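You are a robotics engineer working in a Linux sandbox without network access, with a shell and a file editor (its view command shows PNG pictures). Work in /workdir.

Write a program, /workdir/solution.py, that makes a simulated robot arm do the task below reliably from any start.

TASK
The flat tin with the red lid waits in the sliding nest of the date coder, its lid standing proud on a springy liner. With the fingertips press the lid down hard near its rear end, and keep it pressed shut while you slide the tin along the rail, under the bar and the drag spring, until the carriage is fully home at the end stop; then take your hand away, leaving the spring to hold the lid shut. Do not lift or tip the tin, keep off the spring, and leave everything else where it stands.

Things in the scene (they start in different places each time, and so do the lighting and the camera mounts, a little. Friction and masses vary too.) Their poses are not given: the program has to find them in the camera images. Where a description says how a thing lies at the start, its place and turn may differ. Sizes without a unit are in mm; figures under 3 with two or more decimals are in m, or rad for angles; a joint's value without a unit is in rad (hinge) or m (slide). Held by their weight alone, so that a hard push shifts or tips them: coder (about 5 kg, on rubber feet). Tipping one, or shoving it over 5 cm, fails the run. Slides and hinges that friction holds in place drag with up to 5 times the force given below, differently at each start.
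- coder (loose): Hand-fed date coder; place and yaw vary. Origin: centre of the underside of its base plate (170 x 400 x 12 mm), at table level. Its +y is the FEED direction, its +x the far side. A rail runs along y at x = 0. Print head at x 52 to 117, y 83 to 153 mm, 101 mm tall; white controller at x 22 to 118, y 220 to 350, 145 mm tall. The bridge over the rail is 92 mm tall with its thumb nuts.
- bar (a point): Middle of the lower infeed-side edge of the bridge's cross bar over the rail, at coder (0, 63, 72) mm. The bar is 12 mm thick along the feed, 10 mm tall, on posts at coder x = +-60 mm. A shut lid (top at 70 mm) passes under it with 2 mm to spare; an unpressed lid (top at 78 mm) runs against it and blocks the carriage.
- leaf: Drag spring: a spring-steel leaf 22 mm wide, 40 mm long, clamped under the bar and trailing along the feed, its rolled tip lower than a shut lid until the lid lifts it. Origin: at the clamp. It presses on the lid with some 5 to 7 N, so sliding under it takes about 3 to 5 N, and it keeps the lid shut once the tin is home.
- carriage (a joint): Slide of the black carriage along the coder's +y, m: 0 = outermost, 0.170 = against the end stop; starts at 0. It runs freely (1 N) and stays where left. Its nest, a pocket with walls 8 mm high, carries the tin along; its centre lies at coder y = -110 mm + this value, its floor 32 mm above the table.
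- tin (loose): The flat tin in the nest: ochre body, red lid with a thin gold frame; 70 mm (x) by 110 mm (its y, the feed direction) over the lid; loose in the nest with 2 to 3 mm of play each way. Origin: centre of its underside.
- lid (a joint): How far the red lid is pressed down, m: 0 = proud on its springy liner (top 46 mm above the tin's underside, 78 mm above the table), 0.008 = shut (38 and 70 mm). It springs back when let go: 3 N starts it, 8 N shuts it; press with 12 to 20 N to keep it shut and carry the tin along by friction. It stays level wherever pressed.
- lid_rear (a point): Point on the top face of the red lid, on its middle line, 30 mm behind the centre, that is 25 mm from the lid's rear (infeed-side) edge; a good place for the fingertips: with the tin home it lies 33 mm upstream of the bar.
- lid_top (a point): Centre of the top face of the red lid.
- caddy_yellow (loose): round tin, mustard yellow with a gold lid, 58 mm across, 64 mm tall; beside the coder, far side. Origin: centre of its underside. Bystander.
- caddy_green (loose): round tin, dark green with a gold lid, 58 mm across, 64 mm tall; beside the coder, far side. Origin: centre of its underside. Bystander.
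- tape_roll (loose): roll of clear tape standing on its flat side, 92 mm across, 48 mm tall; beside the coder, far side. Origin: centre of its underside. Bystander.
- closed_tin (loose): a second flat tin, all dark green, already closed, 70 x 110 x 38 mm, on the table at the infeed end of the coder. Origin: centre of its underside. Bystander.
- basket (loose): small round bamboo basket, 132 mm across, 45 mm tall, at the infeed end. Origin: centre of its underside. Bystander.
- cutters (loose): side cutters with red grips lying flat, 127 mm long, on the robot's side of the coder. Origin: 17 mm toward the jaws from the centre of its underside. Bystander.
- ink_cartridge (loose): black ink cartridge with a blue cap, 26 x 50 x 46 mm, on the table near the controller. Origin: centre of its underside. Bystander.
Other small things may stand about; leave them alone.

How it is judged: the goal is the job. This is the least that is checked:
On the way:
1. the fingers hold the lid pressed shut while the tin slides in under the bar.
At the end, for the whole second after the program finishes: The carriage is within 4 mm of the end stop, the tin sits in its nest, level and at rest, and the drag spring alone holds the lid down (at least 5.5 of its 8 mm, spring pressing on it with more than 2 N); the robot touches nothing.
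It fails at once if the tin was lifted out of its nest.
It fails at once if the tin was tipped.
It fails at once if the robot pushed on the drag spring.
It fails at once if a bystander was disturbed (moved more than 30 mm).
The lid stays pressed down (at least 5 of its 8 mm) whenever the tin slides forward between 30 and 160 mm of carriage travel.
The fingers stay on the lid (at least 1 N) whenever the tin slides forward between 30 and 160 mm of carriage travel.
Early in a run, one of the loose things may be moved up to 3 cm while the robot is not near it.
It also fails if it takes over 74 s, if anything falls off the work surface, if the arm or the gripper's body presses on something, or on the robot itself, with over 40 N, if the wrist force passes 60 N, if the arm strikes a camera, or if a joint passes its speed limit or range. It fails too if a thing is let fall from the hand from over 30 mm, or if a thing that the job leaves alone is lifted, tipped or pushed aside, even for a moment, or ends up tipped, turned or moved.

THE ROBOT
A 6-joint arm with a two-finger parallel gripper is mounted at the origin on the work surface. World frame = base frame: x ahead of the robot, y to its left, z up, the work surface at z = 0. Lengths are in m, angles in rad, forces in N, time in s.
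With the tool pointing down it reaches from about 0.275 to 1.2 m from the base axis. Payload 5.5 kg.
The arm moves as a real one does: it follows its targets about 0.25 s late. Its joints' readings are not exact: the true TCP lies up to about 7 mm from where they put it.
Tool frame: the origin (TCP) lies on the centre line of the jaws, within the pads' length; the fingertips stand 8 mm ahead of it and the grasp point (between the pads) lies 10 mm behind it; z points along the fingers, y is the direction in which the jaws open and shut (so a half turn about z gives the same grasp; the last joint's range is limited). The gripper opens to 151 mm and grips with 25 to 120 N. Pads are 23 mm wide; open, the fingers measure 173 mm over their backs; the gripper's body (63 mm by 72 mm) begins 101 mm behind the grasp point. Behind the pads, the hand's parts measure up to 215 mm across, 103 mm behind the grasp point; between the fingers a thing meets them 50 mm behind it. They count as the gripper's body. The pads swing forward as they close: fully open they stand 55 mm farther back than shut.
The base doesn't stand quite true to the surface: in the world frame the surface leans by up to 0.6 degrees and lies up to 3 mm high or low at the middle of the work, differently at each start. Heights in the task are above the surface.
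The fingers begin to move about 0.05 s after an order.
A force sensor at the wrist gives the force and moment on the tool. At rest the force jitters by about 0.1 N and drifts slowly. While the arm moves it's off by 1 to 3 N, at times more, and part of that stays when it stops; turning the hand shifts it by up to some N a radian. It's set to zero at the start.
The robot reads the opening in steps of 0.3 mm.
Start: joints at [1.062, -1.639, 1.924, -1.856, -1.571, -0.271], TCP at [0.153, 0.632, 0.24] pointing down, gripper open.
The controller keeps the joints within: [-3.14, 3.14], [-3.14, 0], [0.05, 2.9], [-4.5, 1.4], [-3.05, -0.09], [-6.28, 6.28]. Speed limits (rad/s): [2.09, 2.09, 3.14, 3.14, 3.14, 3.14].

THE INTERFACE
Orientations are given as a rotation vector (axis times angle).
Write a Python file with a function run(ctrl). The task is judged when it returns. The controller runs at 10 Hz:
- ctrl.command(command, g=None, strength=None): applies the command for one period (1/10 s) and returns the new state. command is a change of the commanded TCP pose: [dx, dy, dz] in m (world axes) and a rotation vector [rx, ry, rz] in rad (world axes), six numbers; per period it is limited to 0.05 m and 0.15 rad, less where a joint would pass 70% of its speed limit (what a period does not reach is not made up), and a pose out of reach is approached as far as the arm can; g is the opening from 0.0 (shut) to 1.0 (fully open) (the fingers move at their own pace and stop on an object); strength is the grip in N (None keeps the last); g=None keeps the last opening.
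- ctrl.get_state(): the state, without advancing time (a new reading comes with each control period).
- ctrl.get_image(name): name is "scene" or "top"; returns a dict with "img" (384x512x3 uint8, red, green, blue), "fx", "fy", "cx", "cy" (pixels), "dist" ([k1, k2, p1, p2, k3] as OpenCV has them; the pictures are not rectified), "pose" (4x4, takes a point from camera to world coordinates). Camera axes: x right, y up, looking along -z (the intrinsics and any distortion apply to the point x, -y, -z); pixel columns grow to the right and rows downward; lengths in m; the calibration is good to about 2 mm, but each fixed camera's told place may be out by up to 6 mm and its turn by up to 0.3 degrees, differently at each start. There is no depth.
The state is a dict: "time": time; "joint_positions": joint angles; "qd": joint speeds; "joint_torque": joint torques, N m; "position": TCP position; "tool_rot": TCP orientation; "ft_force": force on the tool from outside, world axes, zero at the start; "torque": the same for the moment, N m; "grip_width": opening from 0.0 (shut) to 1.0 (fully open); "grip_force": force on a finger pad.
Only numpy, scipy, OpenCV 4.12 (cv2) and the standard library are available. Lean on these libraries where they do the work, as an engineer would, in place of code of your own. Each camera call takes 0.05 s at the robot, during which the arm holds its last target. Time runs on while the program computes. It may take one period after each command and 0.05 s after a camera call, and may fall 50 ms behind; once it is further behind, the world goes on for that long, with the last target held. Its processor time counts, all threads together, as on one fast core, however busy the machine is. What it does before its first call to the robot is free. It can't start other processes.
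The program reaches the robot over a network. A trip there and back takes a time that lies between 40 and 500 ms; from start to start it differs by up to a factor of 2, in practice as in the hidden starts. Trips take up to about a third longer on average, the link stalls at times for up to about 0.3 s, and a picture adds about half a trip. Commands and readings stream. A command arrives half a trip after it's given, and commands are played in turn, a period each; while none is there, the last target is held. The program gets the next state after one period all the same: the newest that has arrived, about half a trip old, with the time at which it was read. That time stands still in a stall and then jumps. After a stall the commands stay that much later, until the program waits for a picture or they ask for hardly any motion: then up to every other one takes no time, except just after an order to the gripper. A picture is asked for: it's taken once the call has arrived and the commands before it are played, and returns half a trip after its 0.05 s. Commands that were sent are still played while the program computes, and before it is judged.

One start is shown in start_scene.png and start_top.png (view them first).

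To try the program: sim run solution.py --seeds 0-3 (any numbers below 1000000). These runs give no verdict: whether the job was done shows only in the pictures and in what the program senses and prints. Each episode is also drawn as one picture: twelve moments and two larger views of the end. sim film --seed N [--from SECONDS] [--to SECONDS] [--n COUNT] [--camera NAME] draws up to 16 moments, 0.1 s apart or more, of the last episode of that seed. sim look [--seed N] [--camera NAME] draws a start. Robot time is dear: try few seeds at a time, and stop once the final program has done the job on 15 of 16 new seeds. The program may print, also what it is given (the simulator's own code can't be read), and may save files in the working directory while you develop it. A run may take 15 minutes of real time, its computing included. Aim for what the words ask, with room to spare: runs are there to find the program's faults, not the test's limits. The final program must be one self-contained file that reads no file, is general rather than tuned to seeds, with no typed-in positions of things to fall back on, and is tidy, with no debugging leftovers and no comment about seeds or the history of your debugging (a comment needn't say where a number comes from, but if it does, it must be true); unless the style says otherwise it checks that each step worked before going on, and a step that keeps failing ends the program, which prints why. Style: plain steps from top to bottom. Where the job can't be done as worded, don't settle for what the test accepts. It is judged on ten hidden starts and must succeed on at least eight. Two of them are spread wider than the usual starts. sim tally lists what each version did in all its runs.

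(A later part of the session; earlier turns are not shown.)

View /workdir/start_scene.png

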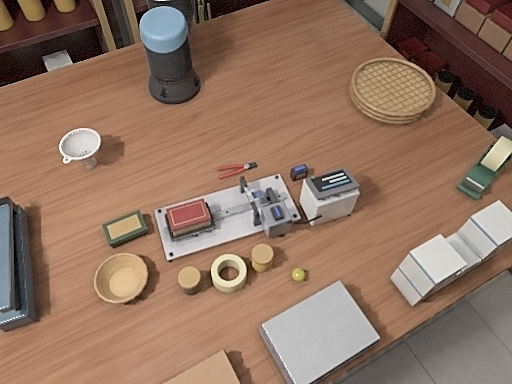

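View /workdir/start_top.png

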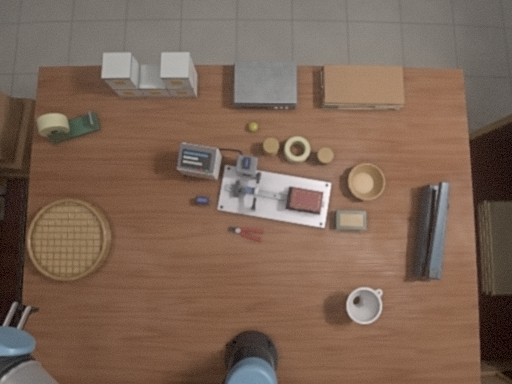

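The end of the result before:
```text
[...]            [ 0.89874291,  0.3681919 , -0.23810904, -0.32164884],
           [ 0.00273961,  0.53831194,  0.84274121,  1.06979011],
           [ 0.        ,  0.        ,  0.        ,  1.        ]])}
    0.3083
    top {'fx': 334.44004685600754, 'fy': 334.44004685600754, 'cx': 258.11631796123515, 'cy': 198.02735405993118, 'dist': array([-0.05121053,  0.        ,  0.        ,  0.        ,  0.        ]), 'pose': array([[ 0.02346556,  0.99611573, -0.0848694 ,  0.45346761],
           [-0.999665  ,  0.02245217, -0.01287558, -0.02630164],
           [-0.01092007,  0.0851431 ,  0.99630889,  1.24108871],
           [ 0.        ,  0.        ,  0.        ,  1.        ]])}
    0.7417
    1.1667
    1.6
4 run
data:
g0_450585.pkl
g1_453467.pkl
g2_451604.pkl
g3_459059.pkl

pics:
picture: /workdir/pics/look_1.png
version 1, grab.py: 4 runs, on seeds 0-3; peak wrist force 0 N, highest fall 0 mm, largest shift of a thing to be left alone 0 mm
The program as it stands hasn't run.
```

```bash
cd /workdir; cat > v.py <<'E'
import pickle,glob,cv2,numpy as np
rows=[]
for f in sorted(glob.glob('data/g*.pkl')):
    d=pickle.load(open(f,'rb'))
    r=[]
    for n in('scene','top'):
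        im=d[n,0]; 
        # ortho at z=0.078
        X,Y=np.meshgrid(np.arange(0.85,0.35,-0.001),np.arange(0.4,-0.4,-0.001),indexing='ij')
        P=np.stack([X,Y,0*X+0.078],-1).reshape(-1,3)
        T=np.linalg.inv(im['pose']); c=(P@T[:3,:3].T+T[:3,3])*[1,-1,-1]
        x=c[:,:2]/c[:,2:]; x=x*(1+im['dist'][0]*(x**2).sum(1,keepdims=True))
        u=(x[:,0]*im['fx']+im['cx']).reshape(X.shape).astype('f4');v=(x[:,1]*im['fy']+im['cy']).reshape(X.shape).astype('f4')
        r.append(cv2.remap(im['img'],u,v,cv2.INTER_CUBIC))
    rows.append(np.hstack(r))
cv2.imwrite('o.png',np.vstack(rows)[:,:,::-1])
E
python3 v.py; python3 -c "
import cv2
a=cv2.imread('start_scene.png')[150:290,130:370];b=cv2.imread('start_top.png')[120:260,160:400]
import numpy as np
cv2.imwrite('z.png',cv2.resize(np.vstack([a,b]),None,fx=5,fy=5,interpolation=cv2.INTER_CUBIC))"
```

View /workdir/o.png

View /workdir/z.png

View /workdir/pics/look_1.png

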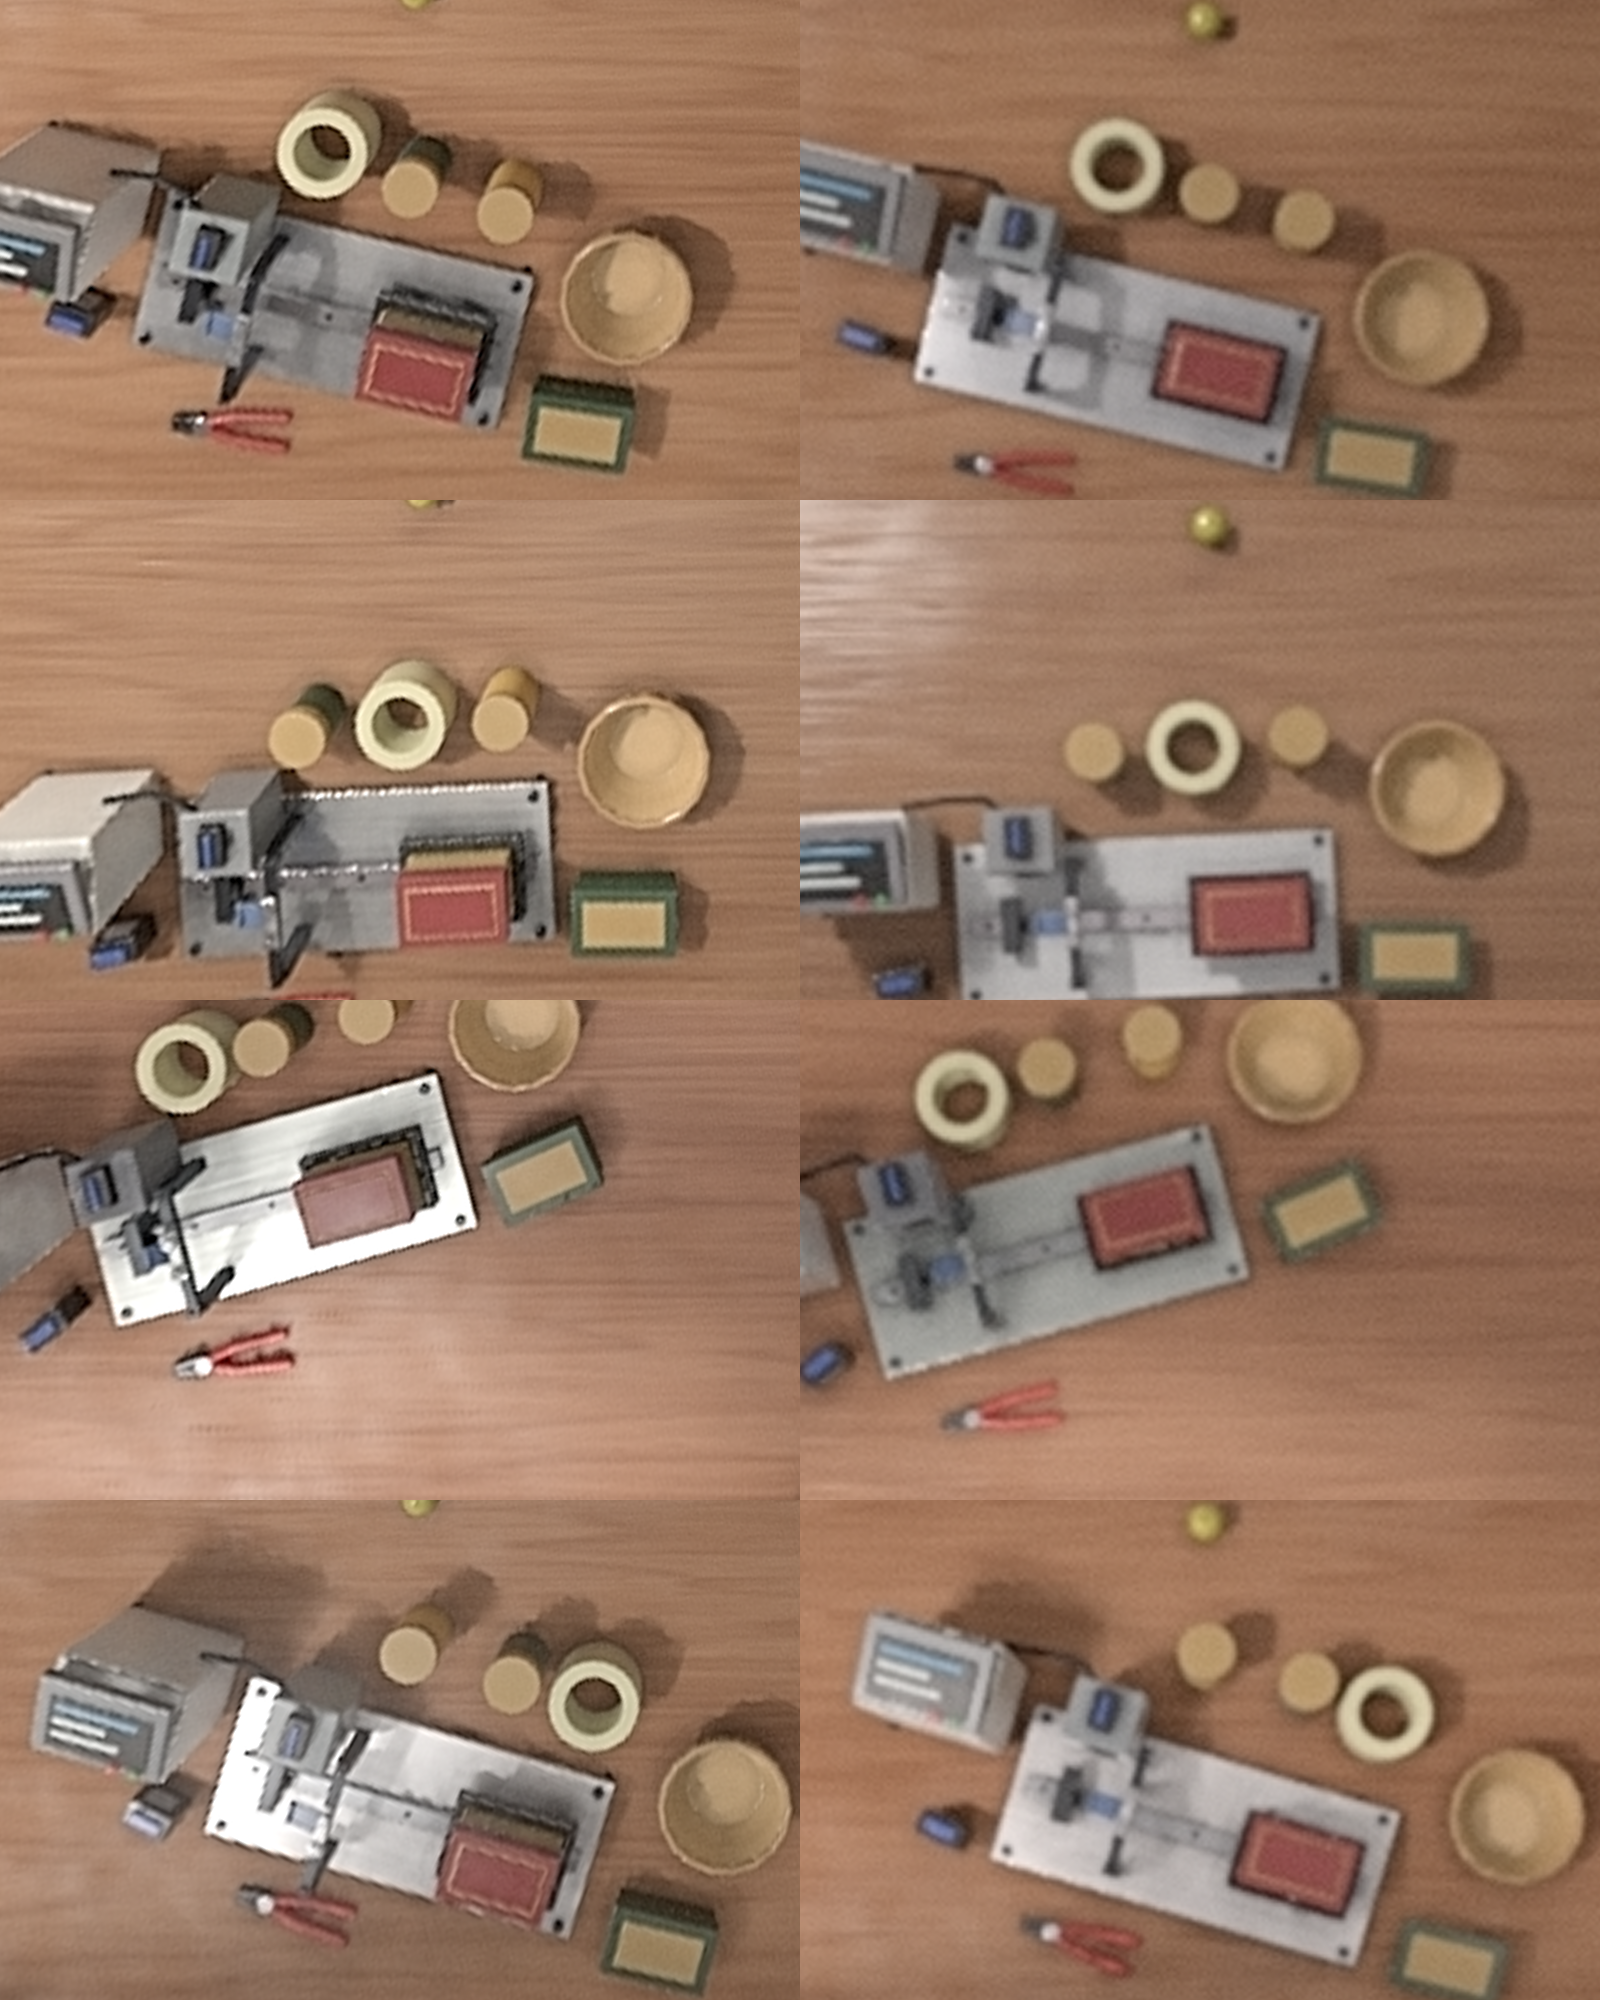

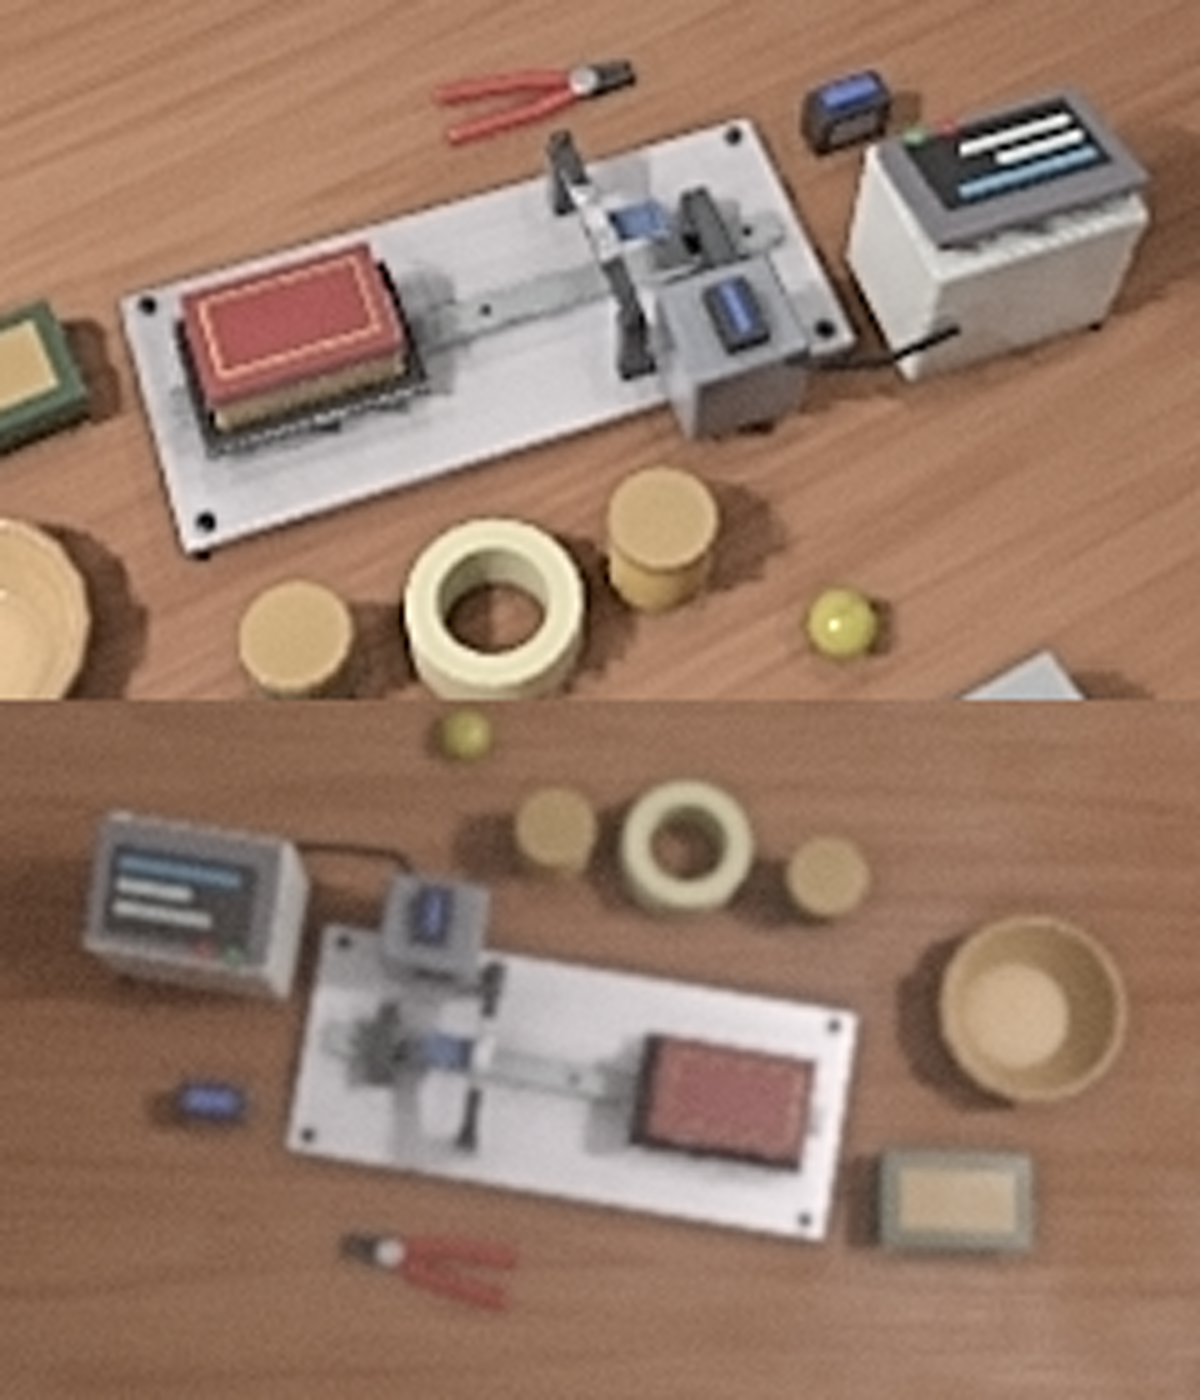

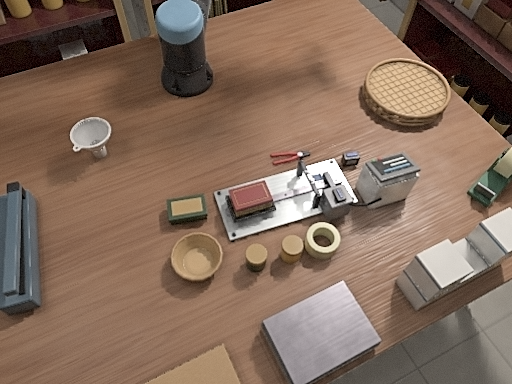

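```bash
cd /workdir; cat > per.py <<'E'
import cv2
import numpy as np
from scipy.ndimage import gaussian_filter1d, map_coordinates
from scipy.optimize import least_squares
from scipy.spatial.transform import Rotation

PLATE_HALF = np.array([0.085, 0.200])
PLATE_TOP = 0.012
PLATE_BOTTOM = 0.003
LID_HALF = np.array([0.035, 0.055])
LID_PROUD = 0.078
LID_SHUT = 0.070
NEST_START = -0.110
STROKE = 0.170

class Failure(Exception):
    pass

def to_world(coder, points):
    """Coder-frame points (..., 3) in the world; coder is (x, y, yaw)."""
    turn = Rotation.from_euler("z", coder[2]).as_matrix()
    return np.asarray(points) @ turn.T + [coder[0], coder[1], 0.0]


class View:
    """One picture, as colour maps that can be read at world points."""

    def __init__(self, shot):
        self.shot = shot
        self.eye = shot["pose"][:3, 3]
        r, g, b = np.moveaxis(shot["img"].astype(np.float32) + 15.0, 2, 0)
        self.grey = -np.clip((r - b) / (r + b), 0.0, 0.2) / 0.2
        self.red = np.clip((r - 2.2 * g + 1.2 * b) / (r + g + b), 0.0, 0.2) / 0.2

    def read(self, colour, points):
        s = self.shot
        cam = (points - self.eye) @ s["pose"][:3, :3] * [1, -1, -1]
        x, y = cam[..., 0] / cam[..., 2], cam[..., 1] / cam[..., 2]
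        k1, k2, p1, p2, k3 = s["dist"]
        r2 = x*x+y*y
        f = 1 + r2*(k1+r2*(k2+r2*k3))
        return map_coordinates(colour, [y*f*s["fy"]+s["cy"], x*f*s["fx"]+s["cx"]], order=1, mode="nearest")


def search_coder(views):
    cell = 0.006
    xs, ys = np.arange(0.2, 1.0, cell), np.arange(-0.6, 0.6, cell)
    gx, gy = np.meshgrid(xs, ys, indexing="ij")
    plane = lambda z: np.dstack([gx, gy, np.full_like(gx, z)])
    grey = np.mean([v.read(v.grey, plane(PLATE_TOP)) for v in views], axis=0)
    red = np.mean([v.read(v.red, plane(LID_PROUD)) for v in views], axis=0)
    kx, ky = np.mgrid[-42:43, -42:43] * cell
    best = (-np.inf, None)
    for yaw in np.radians(np.arange(-180, 180, 5)):
        x = kx * np.cos(yaw) + ky * np.sin(yaw)
        y = ky * np.cos(yaw) - kx * np.sin(yaw)
        score = 0.0
        for image, half, centre in ((grey, PLATE_HALF, 0.0), (red, LID_HALF, NEST_START)):
            out = np.maximum(np.abs(x) - half[0], np.abs(y - centre) - half[1])
            inner, outer = (out < 0) & (out > -0.03), (out > 0) & (out < 0.02)
            kernel = inner / inner.sum() - outer / outer.sum()
            score = score + cv2.filter2D(image, -1, kernel.astype(np.float32))
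        i = np.unravel_index(np.argmax(score), score.shape)
        if score[i] > best[0]:
            best = (score[i], np.array([gx[i], gy[i], yaw]))
    return best


def edge_offsets(view, colour, coder, points, normals, reach):
    steps = np.arange(-reach, reach, 0.0005)
    lines = points[:, None] + steps[:, None] * normals[:, None]
    fall = -gaussian_filter1d(view.read(colour, to_world(coder, lines)), 5, axis=1, order=1, mode="nearest")
    return steps[fall.argmax(axis=1)], fall.max(axis=1)


def fit_plate(view, coder, dbg=False):
    for reach in (0.025, 0.012):
        points, normals = [], []
        for normal in np.array([[1, 0, 0], [-1, 0, 0], [0, 1, 0], [0, -1, 0]]):
            side = np.array([-normal[1], normal[0], 0])
            middle = np.append(normal[:2] * PLATE_HALF, 0.0)
            here = to_world(coder, middle)
            facing = (view.eye - here) @ (to_world(coder, middle + normal) - here) > 0
            middle[2] = PLATE_BOTTOM if facing else PLATE_TOP
            half = np.abs(side[:2]) @ PLATE_HALF - 0.008
            for along in np.arange(-half, half, 0.005):
                points.append(middle + along * side)
                normals.append(normal)
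        points, normals = np.array(points), np.array(normals)
        offset, strength = edge_offsets(view, view.grey, coder, points, normals, reach)
        keep = strength > 0.015
        seen = to_world(coder, points + offset[:, None] * normals)[keep]
        def misfit(c):
            return np.sum((seen - to_world(c, points[keep])) * to_world((0, 0, c[2]), normals[keep]), axis=1)
        fit = least_squares(misfit, coder, loss="cauchy", f_scale=0.001)
        coder = fit.x
    good = np.abs(fit.fun) < 0.003
    if dbg:
        n=normals[keep]
        print('   ',[(round(np.median(fit.fun[(n==k).all(1)])*1e3,1),int(good[(n==k).all(1)].sum())) for k in ([1,0,0],[-1,0,0],[0,1,0],[0,-1,0])], np.median(strength).round(3))
    return coder, good.sum() / len(points)


def lid_rear(view, coder, y, z):
    points = np.array([[x, y, z] for x in np.linspace(-0.022, 0.022, 12)])
    o, s = edge_offsets(view, view.red, coder, points, np.tile([0, -1, 0], (12, 1)), 0.02)
    return y - np.median(o), np.median(s)
E
cat > t.py <<'E'
import pickle,glob,time
from per import *
np.set_printoptions(precision=4,suppress=True)
rows=[]
for f in sorted(glob.glob('data/g*.pkl')):
    d=pickle.load(open(f,'rb'))
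    for k in range(2):
        vs=[View(d[n,k]) for n in('scene','top')]
        t=time.process_time(); sc,c=search_coder(vs); print(f,sc,c,time.process_time()-t)
        for v in vs:
            t=time.process_time();cc,q=fit_plate(v,c,True); print('  ',cc,round(q,2),np.array(lid_rear(v,cc,-0.165,0.078)),time.process_time()-t)
    r=[]
    for v in vs:
        cc,q=fit_plate(v,c)
        X,Y=np.meshgrid(np.arange(0.13,-0.13,-0.001),np.arange(0.24,-0.24,-0.001),indexing='ij')
        P=to_world(cc,np.dstack([X,Y,0*X+.012]))
        for m in (v.grey+1,v.red):
            a=cv2.cvtColor((v.read(m,P)*255).astype('u1'),cv2.COLOR_GRAY2BGR); cv2.rectangle(a,(40,45),(440,215),(0,0,255),1); r.append(a)
    rows.append(np.hstack(r))
cv2.imwrite('o.png',np.vstack(rows))
E
python3 t.py
```

View /workdir/o.png

```text
data/g0_450585.pkl 1.2105252 [ 0.506   0.09   -0.2618] 0.24682283800000004
    [(np.float64(-1.6), 44), (np.float64(-3.1), 25), (np.float64(-0.4), 31), (np.float64(-0.1), 31)] 0.04
   [ 0.4961  0.0945 -0.2568] 0.61 [-0.1693  0.0378] 0.017790723999999924
    [(np.float64(2.0), 49), (np.float64(0.5), 77), (np.float64(0.4), 31), (np.float64(5.0), 0)] 0.039
   [ 0.5056  0.0924 -0.2389] 0.73 [-0.1755  0.0315] 0.009302966999999995
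data/g0_450585.pkl 1.2108852 [ 0.506   0.09   -0.2618] 0.23220459800000004
    [(np.float64(-1.9), 45), (np.float64(-2.9), 24), (np.float64(-0.4), 31), (np.float64(-0.1), 31)] 0.04
   [ 0.4963  0.0944 -0.2572] 0.61 [-0.1658  0.0343] 0.015025201000000044
    [(np.float64(1.7), 55), (np.float64(0.5), 77), (np.float64(5.0), 0), (np.float64(0.5), 31)] 0.039
   [ 0.5044  0.088  -0.239 ] 0.75 [-0.171   0.0304] 0.010005296999999969
data/g1_453467.pkl 1.1163104 [0.434 0.06  0.   ] 0.2347178809999999
    [(np.float64(-1.5), 53), (np.float64(-2.5), 25), (np.float64(-3.1), 15), (np.float64(-0.9), 31)] 0.04
   [0.433  0.0601 0.0327] 0.57 [-0.1695  0.0362] 0.011767248999999813
    [(np.float64(3.0), 27), (np.float64(0.5), 77), (np.float64(3.5), 4), (np.float64(0.5), 31)] 0.036
   [0.4299 0.0565 0.0511] 0.64 [-0.1698  0.0316] 0.011473298999999937
data/g1_453467.pkl 1.1202345 [0.434 0.06  0.   ] 0.23024170700000002
    [(np.float64(-1.5), 48), (np.float64(-2.6), 26), (np.float64(-3.0), 17), (np.float64(-1.5), 31)] 0.039
   [0.4332 0.06   0.032 ] 0.56 [-0.1693  0.0374] 0.011687949000000142
    [(np.float64(2.5), 31), (np.float64(0.5), 77), (np.float64(3.6), 4), (np.float64(0.4), 31)] 0.036
   [0.4299 0.0565 0.0516] 0.66 [-0.1698  0.0314] 0.00981921799999963
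data/g2_451604.pkl 1.0091641 [0.614  0.156  0.2618] 0.238106873
    [(np.float64(-0.9), 56), (np.float64(-1.0), 74), (np.float64(-2.0), 21), (np.float64(-0.5), 31)] 0.054
   [0.6137 0.1577 0.2689] 0.84 [-0.174   0.0262] 0.010747008000000058
    [(np.float64(0.7), 60), (np.float64(0.5), 77), (np.float64(0.9), 31), (np.float64(1.1), 31)] 0.037
   [0.608  0.1642 0.274 ] 0.92 [-0.1715  0.0289] 0.010947159000000095
data/g2_451604.pkl 1.0116314 [0.614  0.156  0.2618] 0.23135341799999987
    [(np.float64(-0.9), 56), (np.float64(-1.0), 74), (np.float64(-2.5), 20), (np.float64(-0.5), 31)] 0.054
   [0.6137 0.1577 0.2689] 0.84 [-0.174  0.026] 0.009028927000000131
    [(np.float64(1.0), 59), (np.float64(0.5), 77), (np.float64(0.5), 31), (np.float64(1.0), 31)] 0.037
   [0.6079 0.1643 0.274 ] 0.92 [-0.1715  0.0303] 0.009381987999999897
data/g3_459059.pkl 0.9746095 [ 0.512   0.006  -0.2618] 0.22468521299999988
    [(np.float64(0.0), 59), (np.float64(0.0), 53), (np.float64(5.0), 0), (np.float64(0.5), 31)] 0.042
   [ 0.5005  0.0092 -0.2872] 0.66 [-0.1705  0.0296] 0.009846816999999675
    [(np.float64(3.5), 19), (np.float64(0.3), 77), (np.float64(4.5), 0), (np.float64(0.3), 31)] 0.04
   [ 0.5157  0.0066 -0.2893] 0.59 [-0.1685  0.0302] 0.013144290999999697
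data/g3_459059.pkl 0.97626054 [ 0.512   0.006  -0.2618] 0.23017572699999977
    [(np.float64(-0.0), 59), (np.float64(0.0), 54), (np.float64(5.4), 0), (np.float64(0.1), 31)] 0.042
   [ 0.5004  0.0092 -0.287 ] 0.67 [-0.1703  0.0301] 0.009820248000000031
    [(np.float64(3.5), 19), (np.float64(0.3), 77), (np.float64(4.3), 0), (np.float64(0.3), 31)] 0.04
   [ 0.5158  0.0066 -0.2894] 0.59 [-0.1685  0.0301] 0.011891089000000132
```

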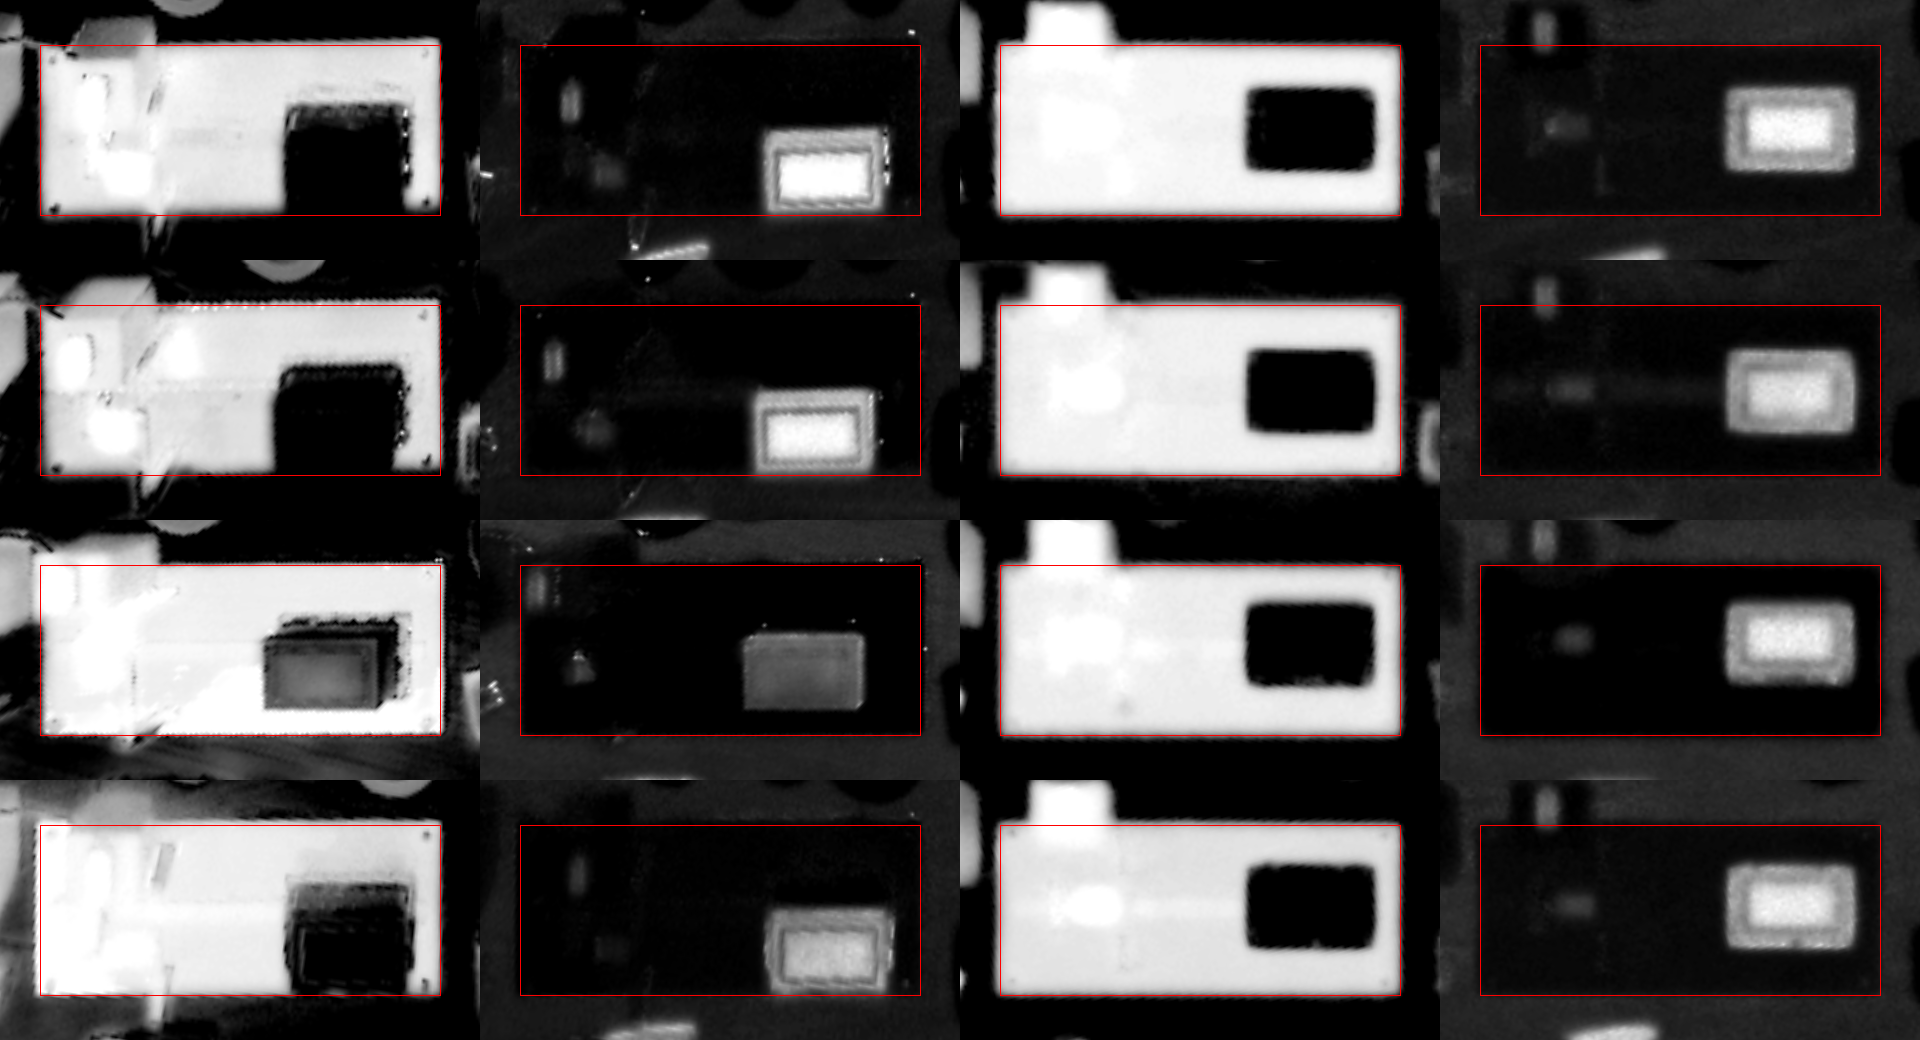

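```bash
cd /workdir; python3 - <<'E'
s=open('per.py').read()
s=s.replace('''        self.red = np''','''        self.cool = (b - r) / 60
        self.rosy = (r - 2.2 * g + 1.2 * b) / 80
        self.red = np''')
s=s.replace("view, view.grey, coder, points","view, view.cool, coder, points").replace("view, view.red, coder","view, view.rosy, coder")
s=s.replace("axis=1)\n        fit = least_squares(misfit, coder,","axis=1) - np.abs(normals[keep,:2]) @ c[3:]\n        fit = least_squares(misfit, [*coder,0,0],").replace("coder = fit.x","coder = fit.x[:3]").replace("np.median(strength).round(3))","np.median(strength).round(3),fit.x[3:])").replace("0.015","0.008").replace("round(np.median(fit.fun[(n==k).all(1)])*1e3,1)","round(float(np.std(fit.fun[(n==k).all(1)&good]))*1e3,1)")
s=s.replace("    good = np.abs(fit.fun) < 0.003","    good = np.abs(fit.fun) < 0.002; view.dbg=points[keep]+offset[keep,None]*normals[keep],seen")
open('per.py','w').write(s)
s=open('t.py').read()
s=s[:s.index("        for m in (v.grey")]+'''        a=np.dstack([v.read(v.shot['img'][:,:,i].astype('f4'),P) for i in (2,1,0)]).astype('u1'); a=cv2.resize(a,None,fx=2,fy=2)
        q=(v.dbg[1]-[cc[0],cc[1],0])@Rotation.from_euler('z',cc[2]).as_matrix()
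        for p in q: cv2.circle(a,(int((.24-p[1])*2000),int((.13-p[0])*2000)),2,(0,255,0),-1)
        cv2.rectangle(a,(80,90),(880,430),(0,0,255),1); r.append(a)
    rows.append(np.hstack(r))
cv2.imwrite('o.png',np.vstack(rows))
'''
open('t.py','w').write(s)
E
python3 t.py
```

View /workdir/o.png

```text
data/g0_450585.pkl 1.2105252 [ 0.506   0.09   -0.2618] 0.24483839800000007
    [(0.6, 54), (0.7, 49), (0.5, 31), (0.8, 30)] 0.025 [-0.0014  0.0008]
   [ 0.4971  0.0937 -0.2382] 0.76 [-0.1668  0.0237] 0.018312733999999997
    [(0.7, 55), (0.5, 77), (0.9, 28), (0.7, 31)] 0.024 [0.0019 0.0031]
   [ 0.5058  0.0893 -0.2457] 0.88 [-0.1685  0.015 ] 0.016273602000000054
data/g0_450585.pkl 1.2108852 [ 0.506   0.09   -0.2618] 0.24515805899999998
    [(0.8, 56), (0.5, 50), (0.7, 31), (0.8, 29)] 0.024 [-0.0015  0.0007]
   [ 0.4971  0.0938 -0.2381] 0.77 [-0.1665  0.0235] 0.01577899199999999
    [(0.7, 56), (0.6, 77), (0.9, 26), (0.7, 31)] 0.024 [0.0019 0.0032]
   [ 0.5057  0.0894 -0.2451] 0.88 [-0.1683  0.0144] 0.01607816299999998
data/g1_453467.pkl 1.1163104 [0.434 0.06  0.   ] 0.2464084700000002
    [(0.8, 49), (0.7, 42), (0.9, 27), (1.1, 28)] 0.021 [-0.0018 -0.001 ]
   [0.4339 0.0581 0.0514] 0.68 [-0.166   0.0272] 0.014615620999999912
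    [(0.7, 57), (0.9, 74), (0.8, 29), (0.9, 30)] 0.019 [0.0026 0.0016]
   [0.4306 0.0576 0.0449] 0.88 [-0.1678  0.0166] 0.014924442000000093
data/g1_453467.pkl 1.1202345 [0.434 0.06  0.   ] 0.25955638000000003
    [(0.9, 50), (0.8, 44), (0.9, 30), (0.9, 27)] 0.021 [-0.002  -0.0008]
   [0.4339 0.0581 0.0519] 0.7 [-0.166   0.0272] 0.01610692200000008
    [(0.7, 57), (0.9, 72), (0.9, 31), (0.7, 30)] 0.019 [0.0025 0.0015]
   [0.4305 0.0575 0.0454] 0.88 [-0.168   0.0166] 0.01709229400000023
data/g2_451604.pkl 1.0091641 [0.614  0.156  0.2618] 0.24759872000000005
    [(0.6, 49), (0.7, 71), (1.0, 22), (0.5, 17)] 0.023 [-0.0001 -0.0008]
   [0.6151 0.1557 0.2725] 0.74 [-0.171   0.0172] 0.013414070999999694
    [(0.7, 59), (0.6, 77), (0.7, 31), (0.8, 30)] 0.021 [0.0013 0.0011]
   [0.6085 0.1635 0.2697] 0.91 [-0.1675  0.0156] 0.014393500999999809
data/g2_451604.pkl 1.0116314 [0.614  0.156  0.2618] 0.24384494700000037
    [(0.8, 51), (0.7, 71), (0.7, 22), (0.6, 18)] 0.023 [-0.     -0.0011]
   [0.6152 0.1556 0.2719] 0.75 [-0.1705  0.0176] 0.014582810999999918
    [(0.7, 58), (0.6, 77), (0.8, 31), (0.8, 31)] 0.021 [0.0014 0.0011]
   [0.6086 0.1638 0.2703] 0.91 [-0.1675  0.0158] 0.013737669999999813
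data/g3_459059.pkl 0.9746095 [ 0.512   0.006  -0.2618] 0.24854011099999962
    [(1.1, 38), (0.9, 48), (0.8, 29), (0.4, 31)] 0.017 [0.0011 0.003 ]
   [ 0.5023  0.0106 -0.2904] 0.68 [-0.1683  0.0175] 0.01815601400000011
    [(0.7, 60), (0.6, 77), (0.7, 31), (0.7, 31)] 0.021 [0.0031 0.0032]
   [ 0.5182  0.0071 -0.2938] 0.92 [-0.1675  0.0159] 0.014905301999999843
data/g3_459059.pkl 0.97626054 [ 0.512   0.006  -0.2618] 0.25103408299999996
    [(1.0, 40), (0.8, 48), (0.7, 28), (0.4, 31)] 0.017 [0.001 0.003]
   [ 0.5023  0.0106 -0.2897] 0.68 [-0.1683  0.018 ] 0.01846649400000011
    [(0.7, 60), (0.6, 77), (0.6, 30), (0.7, 31)] 0.021 [0.0033 0.0031]
   [ 0.5182  0.0071 -0.2934] 0.92 [-0.1675  0.0161] 0.015998862000000003
```

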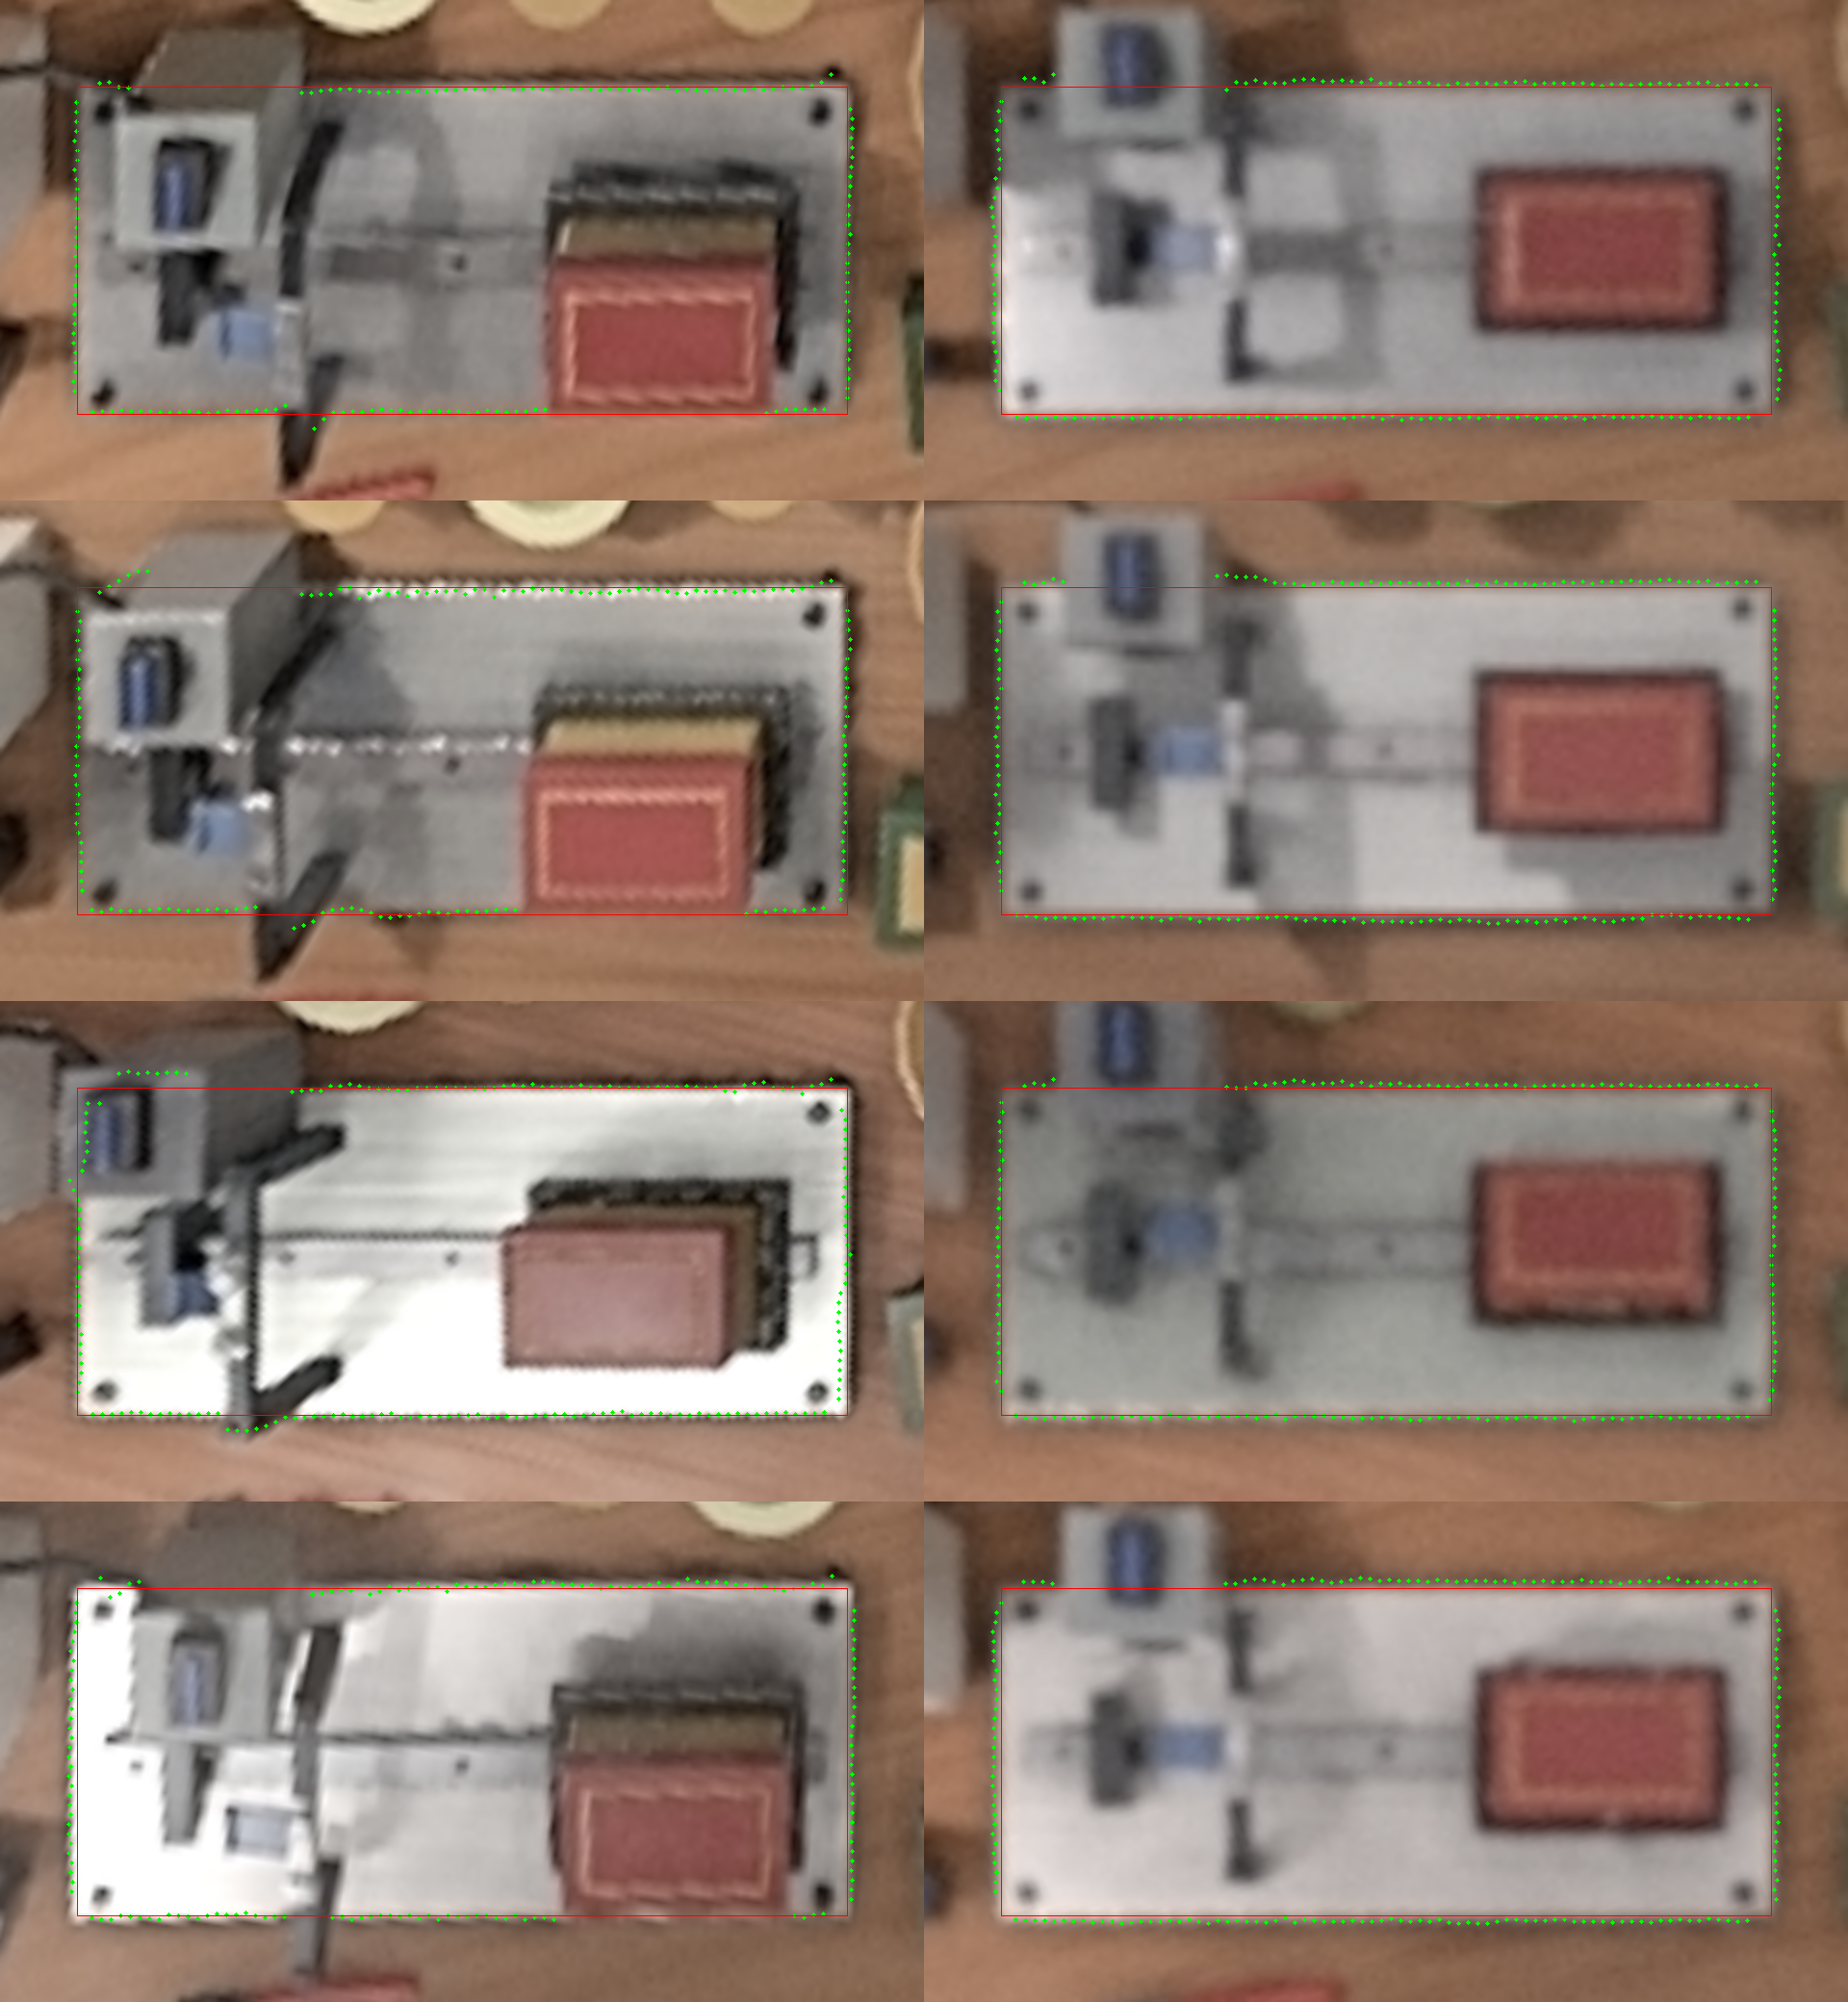

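```bash
cd /workdir; cat per.py > exp.py; cat >> exp.py <<'E'

import pickle
class Arm:
    def __init__(s, ctrl):
        s.ctrl=ctrl; s.state=ctrl.get_state(); s.target=np.array(s.state['position']); s.rot=Rotation.from_rotvec(s.state['tool_rot']); s.log=[]; s.ph=''
    def step(s,d=(0,0,0),r=(0,0,0),**k):
        s.state=s.ctrl.command([*d,*r],**k); s.target=s.target+d; s.rot=Rotation.from_rotvec(r)*s.rot
        s.log.append((s.ph,s.target.copy(),s.state))
    def move(s,p,rot=None,v=0.25,**k):
        d=p-s.target; r=np.zeros(3) if rot is None else (rot*s.rot.inv()).as_rotvec()
        n=int(max(np.linalg.norm(d)/v,np.linalg.norm(r)/0.6)*15)+4
        for w in np.diff((1-np.cos(np.linspace(0,np.pi,n+1)))/2): s.step(d*w,r*w,**k)
    def wait(s,n):
        for _ in range(n): s.step()
def run(ctrl):
    a=Arm(ctrl); ims={}
    def shot(tag):
        for n in('scene','top'): ims[n,tag]=ctrl.get_image(n)
        return [View(ims[n,tag]) for n in('scene','top')]
    vs=shot(0); sc,c=search_coder(vs); fits=[fit_plate(v,c)[0] for v in vs]; c=np.mean(fits,0); print(fits)
    R=Rotation.from_euler('z',c[2]); rot=R*Rotation.from_euler('z',np.pi/2)*Rotation.from_euler('x',np.pi)
    a.ph='go';a.move(to_world(c,[0,-0.142,0.24]),rot,g=0.0,strength=40)
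    a.move(to_world(c,[0,-0.142,0.110]),v=0.15); a.wait(10)
    vs=shot(1); print([fit_plate(v,c) for v in vs])
    a.ph='zero';a.wait(5); f0=a.state['ft_force']; F=lambda:R.inv().apply(a.state['ft_force']-f0)
    a.ph='down'
    for i in range(100):
        a.step([0,0,-0.0006])
        if F()[2]>3: break
    a.ph='press'
    for i in range(100):
        a.step([0,0,-0.0002])
        if F()[2]>13: break
    a.ph='hold';a.wait(10); shot(2)
    a.ph='slide';t=0
    while t<0.185:
        f=F(); v=0.001 if t<0.16 else 0.0004
        t+=v; a.step(R.apply([0,v,np.clip((f[2]-17)*0.00001,-0.0001,0.0002)]))
        if f[1]<-18 or f[2]>35: break
    a.ph='end';a.wait(8); shot(3)
    a.ph='up';a.move(a.target+[0,0,0.02],v=0.02);a.move(a.target+[0,0,0.13],v=0.15);a.move(to_world(c,[-0.1,-0.3,0.24])); a.wait(5); shot(4)
    pickle.dump((c,f0,a.log,ims),open('/workdir/data/e_%d.pkl'%(c[0]*1e4),'wb'))
E
sim run exp.py --seeds 0-1; ls data; python3 -c "import matplotlib"
```

```text
seed 0: ran (49.83 s, 0.25 s of it while the program computed)
  peaks (forces smoothed over 0.04 s; joint_speed as a share of its limit): {'wrist_N': 28.53, 'joint_speed': 0.32}
  printed:
    [array([ 0.50228267,  0.01060898, -0.29041197]), array([ 0.51815285,  0.00706301, -0.29381309])]
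    [(array([ 0.50216564,  0.01051776, -0.28722976]), np.float64(0.6388888888888888)), (array([ 0.51693378,  0.00156878, -0.28916932]), np.float64(0.5833333333333334))]
seed 1: ran (51.2 s, 0.24 s of it while the program computed)
  peaks (forces smoothed over 0.04 s; joint_speed as a share of its limit): {'wrist_N': 24.41, 'joint_speed': 0.22}
  printed:
    [array([0.61505672, 0.15572804, 0.27254498]), array([0.60852818, 0.16353603, 0.26971521])]
    [(array([0.61401278, 0.15550052, 0.27048831]), np.float64(0.6851851851851852)), (array([0.6087797 , 0.16301632, 0.27034075]), np.float64(0.49074074074074076))]
seed 0 drawn, picture: /workdir/pics/film_6_0.png
seed 1 drawn, picture: /workdir/pics/film_6_1.png
2 run
e_5102.pkl
e_6117.pkl
g0_450585.pkl
g1_453467.pkl
g2_451604.pkl
g3_459059.pkl
Traceback (most recent call last):
  File "<string>", line 1, in <module>
    import matplotlib
ModuleNotFoundError: No module named 'matplotlib'
```

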